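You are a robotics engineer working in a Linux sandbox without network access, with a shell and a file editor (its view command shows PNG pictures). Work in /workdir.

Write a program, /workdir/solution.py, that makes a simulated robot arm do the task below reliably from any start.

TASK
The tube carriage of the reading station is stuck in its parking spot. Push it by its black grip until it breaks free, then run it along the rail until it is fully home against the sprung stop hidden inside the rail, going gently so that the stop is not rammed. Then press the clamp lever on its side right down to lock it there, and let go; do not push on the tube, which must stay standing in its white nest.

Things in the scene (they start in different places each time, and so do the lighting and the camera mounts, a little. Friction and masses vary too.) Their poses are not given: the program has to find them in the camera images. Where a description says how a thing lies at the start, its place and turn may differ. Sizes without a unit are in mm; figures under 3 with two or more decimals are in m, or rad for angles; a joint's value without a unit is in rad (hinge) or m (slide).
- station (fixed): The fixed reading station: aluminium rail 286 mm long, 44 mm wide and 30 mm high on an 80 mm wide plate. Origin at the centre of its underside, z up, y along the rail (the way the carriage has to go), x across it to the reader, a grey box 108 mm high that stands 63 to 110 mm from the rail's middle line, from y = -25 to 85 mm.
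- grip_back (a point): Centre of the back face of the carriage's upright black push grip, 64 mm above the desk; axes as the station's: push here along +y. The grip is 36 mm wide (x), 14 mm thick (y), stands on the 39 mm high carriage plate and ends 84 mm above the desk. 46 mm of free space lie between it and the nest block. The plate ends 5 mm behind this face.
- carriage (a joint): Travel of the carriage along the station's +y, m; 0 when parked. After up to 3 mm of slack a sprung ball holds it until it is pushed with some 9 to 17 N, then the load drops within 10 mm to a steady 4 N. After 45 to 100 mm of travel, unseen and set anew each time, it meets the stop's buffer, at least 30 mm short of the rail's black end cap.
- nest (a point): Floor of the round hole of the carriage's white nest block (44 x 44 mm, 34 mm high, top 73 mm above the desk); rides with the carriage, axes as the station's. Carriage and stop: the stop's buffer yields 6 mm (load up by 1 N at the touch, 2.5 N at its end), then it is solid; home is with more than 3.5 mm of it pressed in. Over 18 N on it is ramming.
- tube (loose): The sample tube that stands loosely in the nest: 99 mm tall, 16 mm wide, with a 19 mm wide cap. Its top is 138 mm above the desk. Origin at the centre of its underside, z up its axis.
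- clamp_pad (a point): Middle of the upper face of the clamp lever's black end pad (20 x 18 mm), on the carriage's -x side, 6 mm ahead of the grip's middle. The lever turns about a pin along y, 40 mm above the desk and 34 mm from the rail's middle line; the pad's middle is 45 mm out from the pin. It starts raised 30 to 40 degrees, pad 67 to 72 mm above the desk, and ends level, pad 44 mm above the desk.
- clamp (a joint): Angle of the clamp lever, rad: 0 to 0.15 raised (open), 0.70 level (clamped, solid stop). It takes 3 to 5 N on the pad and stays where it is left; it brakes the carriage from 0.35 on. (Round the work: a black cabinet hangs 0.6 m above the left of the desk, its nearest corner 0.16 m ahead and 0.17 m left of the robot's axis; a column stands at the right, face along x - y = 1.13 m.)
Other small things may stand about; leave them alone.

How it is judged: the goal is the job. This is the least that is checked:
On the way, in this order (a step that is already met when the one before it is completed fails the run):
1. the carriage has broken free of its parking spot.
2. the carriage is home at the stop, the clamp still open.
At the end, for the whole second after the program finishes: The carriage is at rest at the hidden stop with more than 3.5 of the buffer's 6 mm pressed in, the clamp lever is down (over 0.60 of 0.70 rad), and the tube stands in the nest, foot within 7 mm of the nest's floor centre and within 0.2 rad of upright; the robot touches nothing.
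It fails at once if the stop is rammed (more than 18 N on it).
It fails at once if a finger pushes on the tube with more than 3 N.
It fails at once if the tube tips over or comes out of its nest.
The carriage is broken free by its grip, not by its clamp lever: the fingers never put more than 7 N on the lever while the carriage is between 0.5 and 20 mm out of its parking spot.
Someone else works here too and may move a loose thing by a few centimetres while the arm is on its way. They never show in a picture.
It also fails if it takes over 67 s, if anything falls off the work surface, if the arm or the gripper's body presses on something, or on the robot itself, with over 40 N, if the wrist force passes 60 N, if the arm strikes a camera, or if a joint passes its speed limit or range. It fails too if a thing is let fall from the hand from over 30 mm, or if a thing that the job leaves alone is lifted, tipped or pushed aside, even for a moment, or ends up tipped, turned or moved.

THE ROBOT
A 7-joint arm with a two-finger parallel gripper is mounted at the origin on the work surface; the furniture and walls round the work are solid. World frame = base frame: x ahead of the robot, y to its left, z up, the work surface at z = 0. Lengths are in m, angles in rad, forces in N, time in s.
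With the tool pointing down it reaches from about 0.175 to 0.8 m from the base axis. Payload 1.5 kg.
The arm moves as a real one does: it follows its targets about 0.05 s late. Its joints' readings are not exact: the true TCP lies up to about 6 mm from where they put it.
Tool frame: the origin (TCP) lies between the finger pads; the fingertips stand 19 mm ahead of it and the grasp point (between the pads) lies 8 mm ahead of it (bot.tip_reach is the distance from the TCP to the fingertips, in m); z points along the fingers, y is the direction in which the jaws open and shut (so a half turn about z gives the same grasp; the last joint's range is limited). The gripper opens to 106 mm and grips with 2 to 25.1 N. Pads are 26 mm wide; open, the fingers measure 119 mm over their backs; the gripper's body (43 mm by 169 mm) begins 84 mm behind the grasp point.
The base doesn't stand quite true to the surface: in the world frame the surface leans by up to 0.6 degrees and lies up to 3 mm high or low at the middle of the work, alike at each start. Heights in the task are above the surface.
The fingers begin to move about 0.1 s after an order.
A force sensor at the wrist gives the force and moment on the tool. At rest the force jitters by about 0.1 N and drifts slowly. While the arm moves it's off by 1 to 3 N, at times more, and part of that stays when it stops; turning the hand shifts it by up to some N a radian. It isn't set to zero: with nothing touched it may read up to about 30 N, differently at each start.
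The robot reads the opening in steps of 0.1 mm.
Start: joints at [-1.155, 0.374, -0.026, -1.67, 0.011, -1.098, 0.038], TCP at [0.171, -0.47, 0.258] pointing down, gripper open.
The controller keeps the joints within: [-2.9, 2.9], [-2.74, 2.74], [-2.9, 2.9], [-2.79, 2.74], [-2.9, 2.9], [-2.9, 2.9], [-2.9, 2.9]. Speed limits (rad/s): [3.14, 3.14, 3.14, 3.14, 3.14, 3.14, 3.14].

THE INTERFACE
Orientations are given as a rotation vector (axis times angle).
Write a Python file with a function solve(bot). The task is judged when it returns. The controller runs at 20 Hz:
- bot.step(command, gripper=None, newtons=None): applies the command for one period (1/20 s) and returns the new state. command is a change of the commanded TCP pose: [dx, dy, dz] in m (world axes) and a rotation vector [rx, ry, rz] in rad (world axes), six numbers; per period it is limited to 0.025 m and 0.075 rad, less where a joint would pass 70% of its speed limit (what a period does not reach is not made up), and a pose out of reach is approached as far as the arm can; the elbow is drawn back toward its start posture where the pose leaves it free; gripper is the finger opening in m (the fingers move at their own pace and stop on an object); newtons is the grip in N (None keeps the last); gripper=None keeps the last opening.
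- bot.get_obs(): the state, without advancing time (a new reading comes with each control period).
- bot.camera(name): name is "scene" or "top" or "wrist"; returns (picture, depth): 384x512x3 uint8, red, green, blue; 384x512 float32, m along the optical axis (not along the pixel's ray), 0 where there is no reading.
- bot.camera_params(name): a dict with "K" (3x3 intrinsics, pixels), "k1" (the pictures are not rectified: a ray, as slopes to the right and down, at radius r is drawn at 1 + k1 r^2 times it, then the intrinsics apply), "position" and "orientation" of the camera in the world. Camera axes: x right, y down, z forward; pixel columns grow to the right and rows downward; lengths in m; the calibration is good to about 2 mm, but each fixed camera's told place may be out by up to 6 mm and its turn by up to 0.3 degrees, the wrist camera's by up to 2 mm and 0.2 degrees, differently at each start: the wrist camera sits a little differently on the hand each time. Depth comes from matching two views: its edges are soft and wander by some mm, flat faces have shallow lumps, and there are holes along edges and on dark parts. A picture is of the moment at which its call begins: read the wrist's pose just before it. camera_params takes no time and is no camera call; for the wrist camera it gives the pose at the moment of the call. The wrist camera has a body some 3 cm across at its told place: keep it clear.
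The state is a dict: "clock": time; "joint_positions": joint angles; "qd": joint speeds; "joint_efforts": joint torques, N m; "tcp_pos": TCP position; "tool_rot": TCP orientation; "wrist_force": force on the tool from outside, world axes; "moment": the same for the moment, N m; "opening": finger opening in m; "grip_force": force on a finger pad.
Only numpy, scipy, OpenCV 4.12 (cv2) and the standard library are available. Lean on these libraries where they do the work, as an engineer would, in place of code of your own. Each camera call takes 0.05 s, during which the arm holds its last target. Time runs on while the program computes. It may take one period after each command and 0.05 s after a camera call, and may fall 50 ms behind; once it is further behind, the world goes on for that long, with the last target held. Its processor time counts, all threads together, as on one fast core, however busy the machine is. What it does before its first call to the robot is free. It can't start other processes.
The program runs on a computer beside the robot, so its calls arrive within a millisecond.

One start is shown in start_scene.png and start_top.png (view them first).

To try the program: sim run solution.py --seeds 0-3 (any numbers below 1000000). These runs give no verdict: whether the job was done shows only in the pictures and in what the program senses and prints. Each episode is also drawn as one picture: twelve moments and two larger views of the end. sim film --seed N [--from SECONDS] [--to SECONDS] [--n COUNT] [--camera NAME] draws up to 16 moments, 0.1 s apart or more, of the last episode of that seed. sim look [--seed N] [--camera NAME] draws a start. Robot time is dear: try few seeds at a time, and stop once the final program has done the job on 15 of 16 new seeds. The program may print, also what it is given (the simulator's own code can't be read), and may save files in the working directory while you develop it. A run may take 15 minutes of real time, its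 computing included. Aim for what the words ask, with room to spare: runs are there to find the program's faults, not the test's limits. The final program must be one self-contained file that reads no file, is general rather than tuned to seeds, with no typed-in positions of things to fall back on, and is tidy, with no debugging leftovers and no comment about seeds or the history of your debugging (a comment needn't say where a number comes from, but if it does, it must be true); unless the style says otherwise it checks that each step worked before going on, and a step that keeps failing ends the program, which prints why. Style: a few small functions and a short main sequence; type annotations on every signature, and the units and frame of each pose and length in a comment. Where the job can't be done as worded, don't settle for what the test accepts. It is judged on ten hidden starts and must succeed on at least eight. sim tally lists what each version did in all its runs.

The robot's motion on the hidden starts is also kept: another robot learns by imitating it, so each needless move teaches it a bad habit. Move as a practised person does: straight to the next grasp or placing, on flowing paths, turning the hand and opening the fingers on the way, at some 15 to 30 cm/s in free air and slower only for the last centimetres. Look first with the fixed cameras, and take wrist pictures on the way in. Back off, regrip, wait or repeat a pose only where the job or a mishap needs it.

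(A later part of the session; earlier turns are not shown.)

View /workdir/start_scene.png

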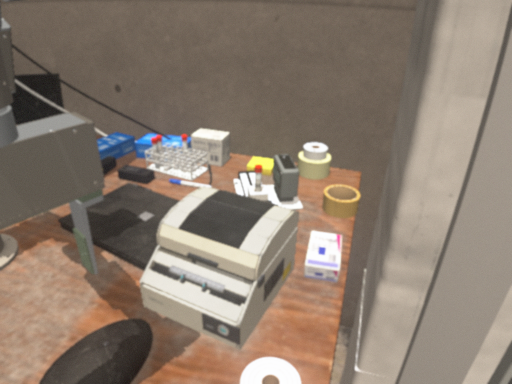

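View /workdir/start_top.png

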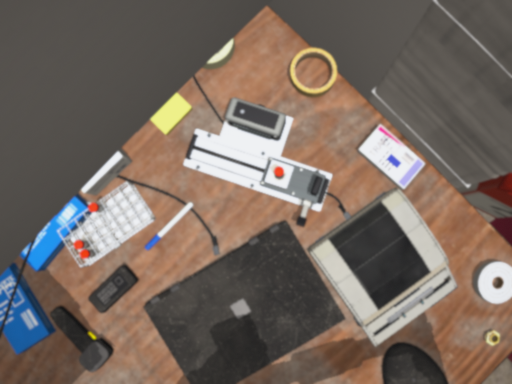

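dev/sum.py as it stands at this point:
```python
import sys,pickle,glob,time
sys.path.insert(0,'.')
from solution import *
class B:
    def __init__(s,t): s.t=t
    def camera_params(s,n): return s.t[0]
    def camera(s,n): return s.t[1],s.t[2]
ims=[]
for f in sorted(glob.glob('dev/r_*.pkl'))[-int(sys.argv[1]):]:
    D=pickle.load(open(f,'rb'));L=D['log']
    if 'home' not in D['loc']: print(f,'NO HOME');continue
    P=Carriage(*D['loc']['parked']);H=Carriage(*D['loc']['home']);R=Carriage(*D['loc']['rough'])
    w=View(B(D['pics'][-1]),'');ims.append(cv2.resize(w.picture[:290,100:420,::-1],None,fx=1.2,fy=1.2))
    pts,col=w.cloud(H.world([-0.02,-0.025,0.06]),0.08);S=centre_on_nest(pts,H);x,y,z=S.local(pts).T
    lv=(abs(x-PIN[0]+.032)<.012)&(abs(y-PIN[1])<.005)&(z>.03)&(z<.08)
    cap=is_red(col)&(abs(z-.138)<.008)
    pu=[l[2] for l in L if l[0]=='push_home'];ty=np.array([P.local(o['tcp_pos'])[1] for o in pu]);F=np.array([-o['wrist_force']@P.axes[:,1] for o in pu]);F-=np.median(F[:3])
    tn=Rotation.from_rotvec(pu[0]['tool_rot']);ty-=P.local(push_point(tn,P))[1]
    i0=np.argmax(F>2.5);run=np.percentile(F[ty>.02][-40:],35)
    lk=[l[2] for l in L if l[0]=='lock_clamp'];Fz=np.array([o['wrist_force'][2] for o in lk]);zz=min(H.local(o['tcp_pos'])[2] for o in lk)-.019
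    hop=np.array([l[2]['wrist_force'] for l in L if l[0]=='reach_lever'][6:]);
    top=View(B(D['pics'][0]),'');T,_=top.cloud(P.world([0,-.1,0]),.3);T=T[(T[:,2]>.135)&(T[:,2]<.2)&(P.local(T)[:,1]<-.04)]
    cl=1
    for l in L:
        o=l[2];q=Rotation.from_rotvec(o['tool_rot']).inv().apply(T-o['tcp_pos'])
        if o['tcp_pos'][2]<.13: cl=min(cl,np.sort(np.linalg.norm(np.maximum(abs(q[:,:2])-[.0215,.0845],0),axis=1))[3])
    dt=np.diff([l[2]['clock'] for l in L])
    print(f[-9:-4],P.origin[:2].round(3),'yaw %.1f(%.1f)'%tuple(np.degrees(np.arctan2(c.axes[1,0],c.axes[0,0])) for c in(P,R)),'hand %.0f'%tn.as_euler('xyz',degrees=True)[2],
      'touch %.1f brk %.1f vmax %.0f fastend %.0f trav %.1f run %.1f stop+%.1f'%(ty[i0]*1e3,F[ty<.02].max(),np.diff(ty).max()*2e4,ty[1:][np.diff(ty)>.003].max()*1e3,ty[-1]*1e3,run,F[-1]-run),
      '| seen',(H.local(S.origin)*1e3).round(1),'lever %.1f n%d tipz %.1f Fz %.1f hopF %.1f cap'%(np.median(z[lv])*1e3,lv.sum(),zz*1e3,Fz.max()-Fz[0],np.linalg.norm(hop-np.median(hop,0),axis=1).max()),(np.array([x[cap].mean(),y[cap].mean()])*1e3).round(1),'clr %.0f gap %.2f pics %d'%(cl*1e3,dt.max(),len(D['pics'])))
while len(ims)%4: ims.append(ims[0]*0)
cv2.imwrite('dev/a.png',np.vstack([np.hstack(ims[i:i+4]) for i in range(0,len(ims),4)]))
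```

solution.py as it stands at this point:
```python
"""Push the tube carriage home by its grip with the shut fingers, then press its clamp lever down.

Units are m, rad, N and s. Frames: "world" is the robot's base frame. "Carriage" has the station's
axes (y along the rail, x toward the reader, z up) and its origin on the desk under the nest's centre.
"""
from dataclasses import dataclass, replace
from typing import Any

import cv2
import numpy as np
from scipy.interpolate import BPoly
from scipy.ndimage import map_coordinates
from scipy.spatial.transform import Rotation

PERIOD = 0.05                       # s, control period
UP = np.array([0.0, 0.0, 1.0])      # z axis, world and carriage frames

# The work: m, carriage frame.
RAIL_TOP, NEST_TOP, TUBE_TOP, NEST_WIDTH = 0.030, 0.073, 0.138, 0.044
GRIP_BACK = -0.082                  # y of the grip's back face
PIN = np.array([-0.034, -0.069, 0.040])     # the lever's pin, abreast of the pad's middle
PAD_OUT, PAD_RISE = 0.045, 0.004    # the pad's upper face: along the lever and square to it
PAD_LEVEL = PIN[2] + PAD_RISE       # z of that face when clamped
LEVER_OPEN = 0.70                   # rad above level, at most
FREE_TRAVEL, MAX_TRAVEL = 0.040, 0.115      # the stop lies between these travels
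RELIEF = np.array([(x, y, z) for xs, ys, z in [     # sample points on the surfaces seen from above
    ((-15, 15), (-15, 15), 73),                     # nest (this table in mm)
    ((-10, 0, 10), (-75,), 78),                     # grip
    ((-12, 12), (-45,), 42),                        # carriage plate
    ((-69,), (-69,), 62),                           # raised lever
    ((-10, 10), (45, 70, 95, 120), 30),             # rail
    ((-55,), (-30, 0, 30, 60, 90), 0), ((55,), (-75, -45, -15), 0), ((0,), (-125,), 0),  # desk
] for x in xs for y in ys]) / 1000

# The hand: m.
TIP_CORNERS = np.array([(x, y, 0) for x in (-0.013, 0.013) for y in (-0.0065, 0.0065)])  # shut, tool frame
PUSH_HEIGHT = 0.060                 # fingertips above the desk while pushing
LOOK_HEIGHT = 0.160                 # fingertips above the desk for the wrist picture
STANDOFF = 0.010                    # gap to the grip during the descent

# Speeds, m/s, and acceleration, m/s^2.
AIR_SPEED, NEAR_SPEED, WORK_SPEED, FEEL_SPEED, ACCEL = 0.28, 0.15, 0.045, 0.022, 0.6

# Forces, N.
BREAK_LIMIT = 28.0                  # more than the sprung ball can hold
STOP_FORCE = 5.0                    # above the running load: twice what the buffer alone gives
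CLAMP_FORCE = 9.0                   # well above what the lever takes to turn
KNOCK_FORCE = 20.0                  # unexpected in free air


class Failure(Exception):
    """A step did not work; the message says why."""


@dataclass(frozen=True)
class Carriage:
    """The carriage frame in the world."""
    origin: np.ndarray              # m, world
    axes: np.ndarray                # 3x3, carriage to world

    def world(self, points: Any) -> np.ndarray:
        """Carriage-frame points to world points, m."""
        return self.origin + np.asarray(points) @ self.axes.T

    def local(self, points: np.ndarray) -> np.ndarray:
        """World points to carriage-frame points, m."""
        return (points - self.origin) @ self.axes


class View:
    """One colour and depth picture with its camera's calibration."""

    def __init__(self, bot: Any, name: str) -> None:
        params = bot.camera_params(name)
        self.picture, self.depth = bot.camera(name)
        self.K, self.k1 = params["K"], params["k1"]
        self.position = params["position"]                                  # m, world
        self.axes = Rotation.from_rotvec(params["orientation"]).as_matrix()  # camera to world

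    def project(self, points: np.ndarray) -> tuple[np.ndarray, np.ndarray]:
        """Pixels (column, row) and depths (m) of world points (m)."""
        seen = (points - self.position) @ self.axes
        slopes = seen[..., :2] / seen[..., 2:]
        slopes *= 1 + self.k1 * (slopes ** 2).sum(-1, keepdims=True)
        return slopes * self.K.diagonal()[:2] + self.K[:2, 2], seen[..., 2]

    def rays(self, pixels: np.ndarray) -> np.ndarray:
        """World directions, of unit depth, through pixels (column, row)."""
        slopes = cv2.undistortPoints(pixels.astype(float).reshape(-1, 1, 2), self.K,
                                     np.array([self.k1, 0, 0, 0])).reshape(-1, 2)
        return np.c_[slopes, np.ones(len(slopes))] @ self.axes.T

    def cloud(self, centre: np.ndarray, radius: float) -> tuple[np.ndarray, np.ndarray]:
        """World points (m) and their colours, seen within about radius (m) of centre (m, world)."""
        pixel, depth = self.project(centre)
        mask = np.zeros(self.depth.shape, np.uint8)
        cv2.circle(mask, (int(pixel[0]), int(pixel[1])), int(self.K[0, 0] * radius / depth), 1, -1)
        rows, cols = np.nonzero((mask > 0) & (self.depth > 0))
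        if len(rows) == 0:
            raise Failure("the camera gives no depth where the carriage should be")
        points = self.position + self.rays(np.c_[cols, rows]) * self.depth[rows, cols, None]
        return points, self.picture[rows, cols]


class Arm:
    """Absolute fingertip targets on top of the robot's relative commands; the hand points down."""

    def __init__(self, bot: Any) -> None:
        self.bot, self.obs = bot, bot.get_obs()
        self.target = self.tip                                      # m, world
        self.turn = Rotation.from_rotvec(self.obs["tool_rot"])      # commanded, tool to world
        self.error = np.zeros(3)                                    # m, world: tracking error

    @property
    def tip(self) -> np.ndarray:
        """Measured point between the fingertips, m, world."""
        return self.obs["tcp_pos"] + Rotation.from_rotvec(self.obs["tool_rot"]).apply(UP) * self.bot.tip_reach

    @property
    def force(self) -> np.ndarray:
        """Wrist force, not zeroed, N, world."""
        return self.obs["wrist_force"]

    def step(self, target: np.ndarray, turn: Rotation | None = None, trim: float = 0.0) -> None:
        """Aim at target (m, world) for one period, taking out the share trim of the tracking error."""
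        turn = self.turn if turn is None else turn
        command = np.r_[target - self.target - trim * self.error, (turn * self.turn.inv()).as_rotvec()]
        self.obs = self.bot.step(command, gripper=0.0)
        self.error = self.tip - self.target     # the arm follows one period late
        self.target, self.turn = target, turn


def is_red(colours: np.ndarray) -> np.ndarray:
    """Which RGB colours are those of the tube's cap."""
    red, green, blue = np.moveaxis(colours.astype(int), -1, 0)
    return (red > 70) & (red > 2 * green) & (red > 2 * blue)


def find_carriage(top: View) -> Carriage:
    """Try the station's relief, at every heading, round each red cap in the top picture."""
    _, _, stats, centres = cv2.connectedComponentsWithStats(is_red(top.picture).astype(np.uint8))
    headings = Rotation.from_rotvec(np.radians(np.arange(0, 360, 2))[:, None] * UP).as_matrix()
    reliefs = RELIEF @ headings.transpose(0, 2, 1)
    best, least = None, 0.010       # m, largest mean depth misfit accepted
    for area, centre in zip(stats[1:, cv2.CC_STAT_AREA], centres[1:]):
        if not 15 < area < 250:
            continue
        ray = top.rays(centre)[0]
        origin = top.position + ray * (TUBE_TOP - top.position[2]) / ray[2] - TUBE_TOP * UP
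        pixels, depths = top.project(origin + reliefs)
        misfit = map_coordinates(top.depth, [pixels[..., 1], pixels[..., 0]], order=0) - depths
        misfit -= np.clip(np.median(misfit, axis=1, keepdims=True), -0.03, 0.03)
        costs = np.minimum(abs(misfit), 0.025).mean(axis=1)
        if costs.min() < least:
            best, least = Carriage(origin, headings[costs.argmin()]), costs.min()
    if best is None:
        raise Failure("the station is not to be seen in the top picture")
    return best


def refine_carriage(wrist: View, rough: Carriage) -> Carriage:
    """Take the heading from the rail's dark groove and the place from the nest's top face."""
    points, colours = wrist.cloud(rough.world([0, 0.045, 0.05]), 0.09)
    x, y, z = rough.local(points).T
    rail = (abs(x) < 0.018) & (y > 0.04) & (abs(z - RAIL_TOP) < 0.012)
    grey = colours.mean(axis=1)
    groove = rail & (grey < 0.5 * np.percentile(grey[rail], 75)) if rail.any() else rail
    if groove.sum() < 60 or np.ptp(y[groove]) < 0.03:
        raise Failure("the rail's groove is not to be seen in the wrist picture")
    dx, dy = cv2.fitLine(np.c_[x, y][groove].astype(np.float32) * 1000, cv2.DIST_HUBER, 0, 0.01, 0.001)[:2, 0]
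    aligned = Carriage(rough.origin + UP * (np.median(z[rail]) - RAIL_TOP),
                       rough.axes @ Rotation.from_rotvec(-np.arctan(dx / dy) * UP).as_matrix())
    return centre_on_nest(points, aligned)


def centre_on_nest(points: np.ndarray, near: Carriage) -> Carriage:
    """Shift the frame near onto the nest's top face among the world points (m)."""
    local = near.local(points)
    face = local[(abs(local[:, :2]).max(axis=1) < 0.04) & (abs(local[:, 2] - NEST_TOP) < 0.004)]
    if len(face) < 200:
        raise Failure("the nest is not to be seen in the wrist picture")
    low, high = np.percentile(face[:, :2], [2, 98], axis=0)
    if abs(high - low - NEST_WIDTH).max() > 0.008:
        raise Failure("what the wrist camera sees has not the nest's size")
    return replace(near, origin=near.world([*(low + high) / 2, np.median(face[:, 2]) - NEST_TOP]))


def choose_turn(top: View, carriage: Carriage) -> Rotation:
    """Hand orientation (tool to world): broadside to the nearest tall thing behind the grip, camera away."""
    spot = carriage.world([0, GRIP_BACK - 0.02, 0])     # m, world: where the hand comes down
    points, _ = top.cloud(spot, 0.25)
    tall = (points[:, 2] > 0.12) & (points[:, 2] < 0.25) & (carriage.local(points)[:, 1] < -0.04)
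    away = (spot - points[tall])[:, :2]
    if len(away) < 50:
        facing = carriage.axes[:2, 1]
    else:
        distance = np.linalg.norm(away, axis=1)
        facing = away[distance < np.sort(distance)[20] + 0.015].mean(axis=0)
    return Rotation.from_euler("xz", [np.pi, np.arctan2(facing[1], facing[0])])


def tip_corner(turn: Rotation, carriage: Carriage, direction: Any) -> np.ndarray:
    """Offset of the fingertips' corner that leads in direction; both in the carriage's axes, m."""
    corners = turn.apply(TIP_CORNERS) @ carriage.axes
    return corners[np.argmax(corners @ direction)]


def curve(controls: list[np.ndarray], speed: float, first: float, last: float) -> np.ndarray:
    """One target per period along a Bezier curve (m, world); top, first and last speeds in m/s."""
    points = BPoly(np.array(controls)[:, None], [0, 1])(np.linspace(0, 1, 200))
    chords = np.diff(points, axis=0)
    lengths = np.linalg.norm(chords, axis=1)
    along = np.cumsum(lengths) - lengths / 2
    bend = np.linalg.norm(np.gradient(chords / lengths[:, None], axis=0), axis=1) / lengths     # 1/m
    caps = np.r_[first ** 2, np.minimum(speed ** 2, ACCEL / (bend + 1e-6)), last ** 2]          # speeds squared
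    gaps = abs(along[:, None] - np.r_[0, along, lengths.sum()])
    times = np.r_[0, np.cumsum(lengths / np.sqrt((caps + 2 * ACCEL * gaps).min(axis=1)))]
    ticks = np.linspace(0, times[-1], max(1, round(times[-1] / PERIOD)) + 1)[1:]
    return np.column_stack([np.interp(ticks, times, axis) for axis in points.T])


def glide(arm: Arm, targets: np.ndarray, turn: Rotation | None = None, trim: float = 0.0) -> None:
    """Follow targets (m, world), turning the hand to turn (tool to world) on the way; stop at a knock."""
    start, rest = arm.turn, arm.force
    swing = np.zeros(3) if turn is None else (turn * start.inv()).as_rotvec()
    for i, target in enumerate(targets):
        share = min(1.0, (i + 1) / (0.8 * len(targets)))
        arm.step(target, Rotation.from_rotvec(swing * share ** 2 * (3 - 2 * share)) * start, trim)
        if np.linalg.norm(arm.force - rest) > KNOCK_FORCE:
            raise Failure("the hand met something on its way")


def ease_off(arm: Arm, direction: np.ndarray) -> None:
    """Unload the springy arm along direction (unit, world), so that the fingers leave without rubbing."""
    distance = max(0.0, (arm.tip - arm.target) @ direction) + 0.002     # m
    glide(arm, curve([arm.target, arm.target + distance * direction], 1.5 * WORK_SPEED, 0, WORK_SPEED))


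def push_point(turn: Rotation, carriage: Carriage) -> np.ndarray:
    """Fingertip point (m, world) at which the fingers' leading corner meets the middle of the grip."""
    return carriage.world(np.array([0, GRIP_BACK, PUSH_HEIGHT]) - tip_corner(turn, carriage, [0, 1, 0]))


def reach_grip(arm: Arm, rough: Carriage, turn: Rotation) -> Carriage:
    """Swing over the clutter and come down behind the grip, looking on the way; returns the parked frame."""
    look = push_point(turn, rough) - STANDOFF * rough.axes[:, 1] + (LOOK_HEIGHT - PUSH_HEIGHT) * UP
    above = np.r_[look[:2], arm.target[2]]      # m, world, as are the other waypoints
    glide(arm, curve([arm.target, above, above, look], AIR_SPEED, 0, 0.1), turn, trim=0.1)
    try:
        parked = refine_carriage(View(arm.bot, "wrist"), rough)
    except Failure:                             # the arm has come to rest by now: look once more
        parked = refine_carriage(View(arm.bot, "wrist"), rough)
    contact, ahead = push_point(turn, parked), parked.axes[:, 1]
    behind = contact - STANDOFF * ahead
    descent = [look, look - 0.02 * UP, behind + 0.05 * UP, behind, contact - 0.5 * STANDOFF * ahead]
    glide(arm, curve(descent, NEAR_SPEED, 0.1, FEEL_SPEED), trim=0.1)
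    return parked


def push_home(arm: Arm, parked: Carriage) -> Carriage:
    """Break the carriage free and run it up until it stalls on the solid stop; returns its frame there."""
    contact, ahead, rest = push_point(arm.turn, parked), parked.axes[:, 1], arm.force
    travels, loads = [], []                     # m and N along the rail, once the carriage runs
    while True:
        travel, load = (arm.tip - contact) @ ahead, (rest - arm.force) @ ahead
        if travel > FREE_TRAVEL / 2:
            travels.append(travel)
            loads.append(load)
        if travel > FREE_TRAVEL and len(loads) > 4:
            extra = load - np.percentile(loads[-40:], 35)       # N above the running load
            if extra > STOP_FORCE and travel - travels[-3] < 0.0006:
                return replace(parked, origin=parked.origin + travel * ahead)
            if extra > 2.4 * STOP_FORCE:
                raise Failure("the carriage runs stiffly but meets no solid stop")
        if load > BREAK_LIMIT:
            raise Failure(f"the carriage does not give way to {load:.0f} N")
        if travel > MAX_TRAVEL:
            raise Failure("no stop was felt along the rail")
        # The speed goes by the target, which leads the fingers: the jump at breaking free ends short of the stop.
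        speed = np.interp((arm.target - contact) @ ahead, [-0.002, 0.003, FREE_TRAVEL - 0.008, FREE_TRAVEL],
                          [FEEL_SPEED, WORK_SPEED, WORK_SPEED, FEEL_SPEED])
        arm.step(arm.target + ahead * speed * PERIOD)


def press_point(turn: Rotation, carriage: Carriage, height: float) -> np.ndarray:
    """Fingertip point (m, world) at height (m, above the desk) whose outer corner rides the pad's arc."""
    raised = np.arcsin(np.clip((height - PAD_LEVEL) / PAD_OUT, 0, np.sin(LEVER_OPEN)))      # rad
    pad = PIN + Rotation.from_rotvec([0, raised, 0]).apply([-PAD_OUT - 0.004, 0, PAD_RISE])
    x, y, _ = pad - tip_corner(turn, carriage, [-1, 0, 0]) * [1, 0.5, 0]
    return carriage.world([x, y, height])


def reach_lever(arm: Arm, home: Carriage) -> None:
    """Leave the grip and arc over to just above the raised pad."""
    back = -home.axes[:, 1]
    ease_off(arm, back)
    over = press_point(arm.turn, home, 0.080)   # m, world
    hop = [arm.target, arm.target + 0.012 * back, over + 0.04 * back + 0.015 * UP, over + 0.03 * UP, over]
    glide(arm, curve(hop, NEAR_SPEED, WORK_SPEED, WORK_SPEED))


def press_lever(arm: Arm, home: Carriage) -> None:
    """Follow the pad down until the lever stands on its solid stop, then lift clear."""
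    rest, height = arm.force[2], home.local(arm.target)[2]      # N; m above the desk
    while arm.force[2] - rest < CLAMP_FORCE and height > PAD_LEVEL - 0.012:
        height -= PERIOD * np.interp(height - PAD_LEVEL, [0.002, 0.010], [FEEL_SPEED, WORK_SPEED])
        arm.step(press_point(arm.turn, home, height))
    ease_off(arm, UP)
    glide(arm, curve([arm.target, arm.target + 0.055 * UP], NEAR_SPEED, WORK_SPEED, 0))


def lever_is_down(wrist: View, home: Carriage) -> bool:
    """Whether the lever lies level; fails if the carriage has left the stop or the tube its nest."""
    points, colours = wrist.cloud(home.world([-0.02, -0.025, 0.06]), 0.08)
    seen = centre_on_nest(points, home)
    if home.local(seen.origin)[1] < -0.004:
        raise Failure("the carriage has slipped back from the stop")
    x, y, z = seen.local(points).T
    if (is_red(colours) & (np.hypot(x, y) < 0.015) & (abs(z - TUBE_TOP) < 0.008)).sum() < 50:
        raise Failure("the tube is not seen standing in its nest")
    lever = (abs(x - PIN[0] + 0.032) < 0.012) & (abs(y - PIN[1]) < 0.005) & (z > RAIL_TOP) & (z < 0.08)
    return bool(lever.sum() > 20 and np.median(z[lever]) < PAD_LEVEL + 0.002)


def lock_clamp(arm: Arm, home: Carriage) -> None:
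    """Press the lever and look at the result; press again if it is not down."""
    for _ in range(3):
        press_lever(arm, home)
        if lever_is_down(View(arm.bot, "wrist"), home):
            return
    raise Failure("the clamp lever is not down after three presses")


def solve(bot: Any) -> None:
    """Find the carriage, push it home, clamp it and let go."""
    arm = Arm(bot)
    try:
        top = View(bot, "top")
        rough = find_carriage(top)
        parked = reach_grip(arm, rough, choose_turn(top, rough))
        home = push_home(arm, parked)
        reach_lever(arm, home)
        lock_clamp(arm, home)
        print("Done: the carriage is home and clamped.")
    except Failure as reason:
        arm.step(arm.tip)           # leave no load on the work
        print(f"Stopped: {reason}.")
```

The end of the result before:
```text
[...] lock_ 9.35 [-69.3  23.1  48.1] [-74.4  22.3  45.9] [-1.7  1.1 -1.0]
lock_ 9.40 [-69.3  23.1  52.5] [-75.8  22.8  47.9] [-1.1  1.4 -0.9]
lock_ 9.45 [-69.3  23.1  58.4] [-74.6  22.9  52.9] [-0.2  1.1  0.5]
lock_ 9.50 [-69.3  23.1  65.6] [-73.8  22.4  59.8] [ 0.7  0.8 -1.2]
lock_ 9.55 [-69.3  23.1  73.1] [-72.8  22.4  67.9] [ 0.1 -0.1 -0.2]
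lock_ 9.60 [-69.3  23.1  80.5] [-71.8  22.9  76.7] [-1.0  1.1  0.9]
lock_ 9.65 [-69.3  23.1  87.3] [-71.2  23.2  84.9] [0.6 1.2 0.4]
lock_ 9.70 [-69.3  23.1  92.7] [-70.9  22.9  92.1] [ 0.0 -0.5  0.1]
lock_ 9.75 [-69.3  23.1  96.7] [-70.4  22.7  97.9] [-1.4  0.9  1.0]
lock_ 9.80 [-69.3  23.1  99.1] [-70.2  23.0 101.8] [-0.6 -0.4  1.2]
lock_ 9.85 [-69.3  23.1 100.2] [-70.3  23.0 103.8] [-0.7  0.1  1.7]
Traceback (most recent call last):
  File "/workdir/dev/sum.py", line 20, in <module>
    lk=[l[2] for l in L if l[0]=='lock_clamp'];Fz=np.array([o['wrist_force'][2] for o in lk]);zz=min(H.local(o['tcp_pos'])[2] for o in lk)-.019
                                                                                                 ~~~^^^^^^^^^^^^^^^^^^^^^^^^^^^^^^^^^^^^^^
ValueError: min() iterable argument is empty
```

```bash
cd /workdir; python3 - <<'E'
s=open('solution.py').read()
a=s.index('def refine_carriage');b=s.index('def choose_turn')
s=s[:a]+'''def centre_on_nest(points: np.ndarray, near: Carriage) -> Carriage:
    """Shift the frame near onto the nest's top face among the world points (m)."""
    local = near.local(points) - NEST_TOP * UP
    middle = np.zeros(3)
    for window in ([0.045, 0.045, 0.012], [0.040, 0.040, 0.006], [0.034, 0.034, 0.003]):    # m, half sizes
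        face = local[(abs(local - middle) < window).all(axis=1)]
        if len(face) < 200:
            raise Failure("the nest is not to be seen in the wrist picture")
        middle = np.median(face, axis=0)
    low, high = np.percentile(face[:, :2], [2, 98], axis=0)
    if abs(high - low - NEST_WIDTH).max() > 0.008:
        raise Failure("what the wrist camera sees has not the nest's size")
    return replace(near, origin=near.world([*(low + high) / 2, middle[2]]))


def refine_carriage(wrist: View, rough: Carriage) -> Carriage:
    """Take the place from the nest's top face and the heading from the rail's dark groove."""
    points, colours = wrist.cloud(rough.world([0, 0.04, 0.05]), 0.095)
    centred = centre_on_nest(points, rough)
    x, y, z = centred.local(points).T
    rail = (abs(x) < 0.015) & (y > 0.035) & (abs(z - RAIL_TOP) < 0.008)
    grey = colours.mean(axis=1)
    groove = rail & (grey < 0.5 * np.percentile(grey[rail], 75)) if rail.any() else rail
    if groove.sum() < 60 or np.ptp(y[groove]) < 0.03:
        raise Failure("the rail's groove is not to be seen in the wrist picture")
    dx, dy = cv2.fitLine(np.c_[x, y][groove].astype(np.float32) * 1000, cv2.DIST_HUBER, 0, 0.01, 0.001)[:2, 0]
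    return replace(centred, axes=centred.axes @ Rotation.from_rotvec(-np.arctan(dx / dy) * UP).as_matrix())


'''+s[b:]
open('solution.py','w').write(s)
E
python3 dev/sum.py 3
cat > dev/stress.py <<'E'
import sys,pickle,glob,time
sys.path.insert(0,'.')
from solution import *
class B:
    def __init__(s,t): s.t=t
    def camera_params(s,n): return s.t[0]
    def camera(s,n): return s.t[1],s.t[2]
rng=np.random.default_rng(0)
for f in sorted(glob.glob('dev/r_*.pkl')):
    D=pickle.load(open(f,'rb'));R=Carriage(*D['loc']['rough']);w=View(B(D['pics'][1]),'')
    t=time.time();P=refine_carriage(w,R);t=time.time()-t;E=[];bad=0
    for i in range(25):
        r=Carriage(P.origin+rng.uniform(-1,1,3)*[.022,.022,.007],P.axes@Rotation.from_rotvec(UP*rng.uniform(-.1,.1)).as_matrix())
        try: q=refine_carriage(w,r);E.append(np.r_[P.local(q.origin)*1e3,np.degrees((P.axes.T@q.axes)[1,0])])
        except Failure as e: bad+=1;print(e)
    print('rough err',(P.local(R.origin)*1e3).round(),np.degrees((P.axes.T@R.axes)[1,0]).round(1),'spread',abs(np.array(E)).max(0).round(1),bad,round(t,3))
E
python3 dev/stress.py
```

View /workdir/dev/a.png

```text
15013 [ 0.647 -0.108] yaw -16.9(-16.0) hand 39 touch 0.5 brk 16.3 vmax 211 fastend 31 trav 105.1 run 3.8 stop+5.0 | seen [1.  0.6 1.2] lever 42.3 n312 tipz 46.5 Fz 9.9 hopF 2.4 cap [-1.2 -1.6] clr 63 gap 0.10 pics 3
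15177 [ 0.658 -0.076] yaw -16.6(-18.0) hand 35 touch 0.1 brk 15.2 vmax 197 fastend 32 trav 99.4 run 3.8 stop+5.3 | seen [0.3 1.3 0.6] lever 42.4 n315 tipz 42.2 Fz 11.2 hopF 1.9 cap [-1.2 -1.5] clr 87 gap 0.10 pics 3
15432 [ 0.644 -0.096] yaw -18.8(-20.0) hand 36 touch 2.1 brk 11.7 vmax 147 fastend 29 trav 88.4 run 3.8 stop+5.6 | seen [ 0.7 -0.9  1.2] lever 42.1 n298 tipz 45.3 Fz 14.8 hopF 2.5 cap [-1.4 -0.8] clr 63 gap 0.10 pics 3
rough err [-2.  7. -2.] 0.1 spread [0.7 0.3 0.  0.4] 0 0.042
rough err [-4.  5. -2.] 0.9 spread [1.  0.6 0.  0.1] 0 0.036
rough err [-8.  5. -6.] -1.3 spread [0.6 0.9 0.  0.1] 0 0.024
rough err [-13.   1.  -3.] -1.2 spread [0.5 0.4 0.  0.1] 0 0.031
```

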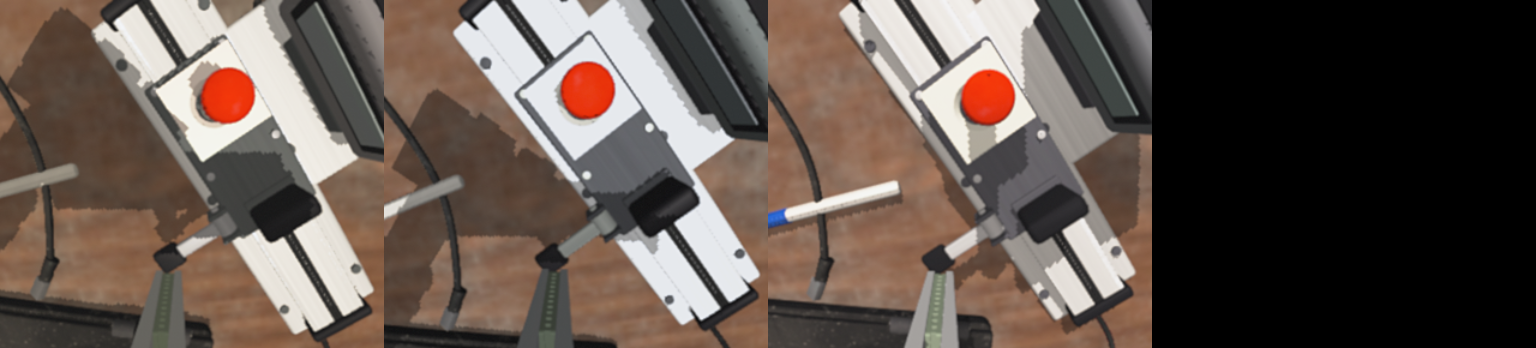

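```bash
cd /workdir; python3 - <<'E'
s=open('solution.py').read()
s=s.replace("np.median(z[lever]) < PAD_LEVEL + 0.002)","np.median(z[lever]) < PAD_LEVEL)")
s=s.replace("home.local(seen.origin)[1] < -0.004","home.local(seen.origin)[1] < -0.003")
s=s.replace("# the arm has come to rest by now: look once more","# a poor picture: look once more")
s=s.replace("    x, y, z = seen.local(points).T\n","    x, y, z = seen.local(points).T              # m, carriage frame\n")
s=s.replace("    x, y, z = centred.local(points).T\n","    x, y, z = centred.local(points).T           # m, carriage frame\n")
s=s.replace("""    x, y, _ = pad - tip_corner(turn, carriage, [-1, 0, 0]) * [1, 0.5, 0]
""","""    x, y, _ = pad - tip_corner(turn, carriage, [-1, 0, 0]) * [1, 0.5, 0]    # m, carriage frame
""")
s=s.replace("""    pad = PIN + Rotation""","""    # The corner bears 4 mm outside the pad's middle, so that the flat tip ends up covering the pad.
    pad = PIN + Rotation""")
s=s.replace("arm.force\n    travels, loads","arm.force    # world: m, unit, N\n    travels, loads")
s=s.replace("    contact, ahead = push_point(turn, parked), parked.axes[:, 1]\n","    contact, ahead = push_point(turn, parked), parked.axes[:, 1]    # world: m, unit\n")
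s=s.replace("        origin = top.position + ray * (TUBE_TOP - top.position[2]) / ray[2] - TUBE_TOP * UP\n","        origin = top.position + ray * (TUBE_TOP - top.position[2]) / ray[2] - TUBE_TOP * UP     # m, world\n")
s=s.replace("    local = near.local(points) - NEST_TOP * UP\n","    local = near.local(points) - NEST_TOP * UP  # m, carriage axes, from the face's expected centre\n")
s=s.replace("    away = (spot - points[tall])[:, :2]\n","    away = (spot - points[tall])[:, :2]                 # m, world\n")
open('solution.py','w').write(s)
E
sed -n 1,50p solution.py; cat solution.py dev/wrap.py > dev/t.py; sim run dev/t.py --seeds 100-105 | grep -v pkl; python3 dev/sum.py 6
```

View /workdir/dev/a.png

```text
"""Push the tube carriage home by its grip with the shut fingers, then press its clamp lever down.

Units are m, rad, N and s. Frames: "world" is the robot's base frame. "Carriage" has the station's
axes (y along the rail, x toward the reader, z up) and its origin on the desk under the nest's centre.
"""
from dataclasses import dataclass, replace
from typing import Any

import cv2
import numpy as np
from scipy.interpolate import BPoly
from scipy.ndimage import map_coordinates
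from scipy.spatial.transform import Rotation

PERIOD = 0.05                       # s, control period
UP = np.array([0.0, 0.0, 1.0])      # z axis, world and carriage frames

# The work: m, carriage frame.
RAIL_TOP, NEST_TOP, TUBE_TOP, NEST_WIDTH = 0.030, 0.073, 0.138, 0.044
GRIP_BACK = -0.082                  # y of the grip's back face
PIN = np.array([-0.034, -0.069, 0.040])     # the lever's pin, abreast of the pad's middle
PAD_OUT, PAD_RISE = 0.045, 0.004    # the pad's upper face: along the lever and square to it
PAD_LEVEL = PIN[2] + PAD_RISE       # z of that face when clamped
LEVER_OPEN = 0.70                   # rad above level, at most
FREE_TRAVEL, MAX_TRAVEL = 0.040, 0.115      # the stop lies between these travels
RELIEF = np.array([(x, y, z) for xs, ys, z in [     # sample points on the surfaces seen from above
    ((-15, 15), (-15, 15), 73),                     # nest (this table in mm)
    ((-10, 0, 10), (-75,), 78),                     # grip
    ((-12, 12), (-45,), 42),                        # carriage plate
    ((-69,), (-69,), 62),                           # raised lever
    ((-10, 10), (45, 70, 95, 120), 30),             # rail
    ((-55,), (-30, 0, 30, 60, 90), 0), ((55,), (-75, -45, -15), 0), ((0,), (-125,), 0),  # desk
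] for x in xs for y in ys]) / 1000

# The hand: m.
TIP_CORNERS = np.array([(x, y, 0) for x in (-0.013, 0.013) for y in (-0.0065, 0.0065)])  # shut, tool frame
PUSH_HEIGHT = 0.060                 # fingertips above the desk while pushing
LOOK_HEIGHT = 0.160                 # fingertips above the desk for the wrist picture
STANDOFF = 0.010                    # gap to the grip during the descent

# Speeds, m/s, and acceleration, m/s^2.
AIR_SPEED, NEAR_SPEED, WORK_SPEED, FEEL_SPEED, ACCEL = 0.28, 0.15, 0.045, 0.022, 0.6

# Forces, N.
BREAK_LIMIT = 28.0                  # more than the sprung ball can hold
STOP_FORCE = 5.0                    # above the running load: twice what the buffer alone gives
CLAMP_FORCE = 9.0                   # well above what the lever takes to turn
KNOCK_FORCE = 20.0                  # unexpected in free air


seed 100: ran (10.05 s)
  peaks (forces smoothed over 0.04 s; joint_speed as a share of its limit): {'wrist_N': 16.31, 'joint_speed': 0.23}
  printed:
    Done: the carriage is home and clamped.
seed 101: ran (10.1 s)
  peaks (forces smoothed over 0.04 s; joint_speed as a share of its limit): {'wrist_N': 18.05, 'joint_speed': 0.24}
  printed:
    Done: the carriage is home and clamped.
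seed 102: ran (10.1 s)
  peaks (forces smoothed over 0.04 s; joint_speed as a share of its limit): {'wrist_N': 17.71, 'joint_speed': 0.23}
  printed:
    Done: the carriage is home and clamped.
seed 103: ran (10.75 s)
  peaks (forces smoothed over 0.04 s; joint_speed as a share of its limit): {'wrist_N': 15.49, 'joint_speed': 0.24}
  printed:
    Done: the carriage is home and clamped.
seed 104: ran (11.75 s)
  peaks (forces smoothed over 0.04 s; joint_speed as a share of its limit): {'wrist_N': 16.1, 'joint_speed': 0.23}
  printed:
    Done: the carriage is home and clamped.
seed 105: ran (10.35 s)
  peaks (forces smoothed over 0.04 s; joint_speed as a share of its limit): {'wrist_N': 19.53, 'joint_speed': 0.25}
  printed:
    Done: the carriage is home and clamped.
seed 100 drawn, picture: /workdir/pics/film_16_100.png
seed 101 drawn, picture: /workdir/pics/film_16_101.png
seed 102 drawn, picture: /workdir/pics/film_16_102.png
seed 103 drawn, picture: /workdir/pics/film_16_103.png
seed 104 drawn, picture: /workdir/pics/film_16_104.png
seed 105 drawn, picture: /workdir/pics/film_16_105.png
6 run
52604 [ 0.646 -0.089] yaw -14.4(-12.0) hand 34 touch 0.3 brk 18.6 vmax 223 fastend 34 trav 65.4 run 4.2 stop+5.1 | seen [0.  1.6 0.9] lever 42.3 n325 tipz 45.6 Fz 15.0 hopF 2.4 cap [-1.2 -1.4] clr 66 gap 0.10 pics 3
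55440 [ 0.665 -0.107] yaw -9.5(-8.0) hand 34 touch 1.1 brk 16.5 vmax 213 fastend 34 trav 65.4 run 3.6 stop+5.6 | seen [ 0.6 -0.1  1.2] lever 42.4 n320 tipz 45.1 Fz 14.0 hopF 3.0 cap [-1.  -1.3] clr 85 gap 0.10 pics 3
57191 [ 0.663 -0.118] yaw -5.1(-2.0) hand 36 touch 1.8 brk 13.7 vmax 158 fastend 30 trav 77.8 run 3.6 stop+5.7 | seen [ 0.3 -0.8  1. ] lever 42.5 n300 tipz 45.7 Fz 14.3 hopF 1.8 cap [-0.6 -0.9] clr 75 gap 0.10 pics 3
58428 [ 0.658 -0.101] yaw -18.8(-20.0) hand 31 touch 1.4 brk 16.9 vmax 204 fastend 33 trav 63.8 run 4.3 stop+5.6 | seen [-0.1 -0.4  1.2] lever 42.2 n321 tipz 44.3 Fz 14.3 hopF 1.6 cap [-1.3 -1.3] clr 77 gap 0.10 pics 3
94983 [ 0.666 -0.055] yaw -17.5(-20.0) hand 37 touch 0.5 brk 17.2 vmax 214 fastend 34 trav 97.9 run 4.3 stop+5.5 | seen [0.1 0.6 1.4] lever 42.1 n316 tipz 44.8 Fz 14.7 hopF 2.1 cap [-1.3 -1.7] clr 110 gap 0.10 pics 3
98140 [ 0.651 -0.099] yaw -10.8(-12.0) hand 38 touch 1.1 brk 17.6 vmax 217 fastend 35 trav 68.8 run 3.9 stop+5.5 | seen [ 0.5 -0.1  0.8] lever 42.2 n300 tipz 43.9 Fz 16.7 hopF 2.3 cap [-1.4 -1.4] clr 64 gap 0.10 pics 3
```

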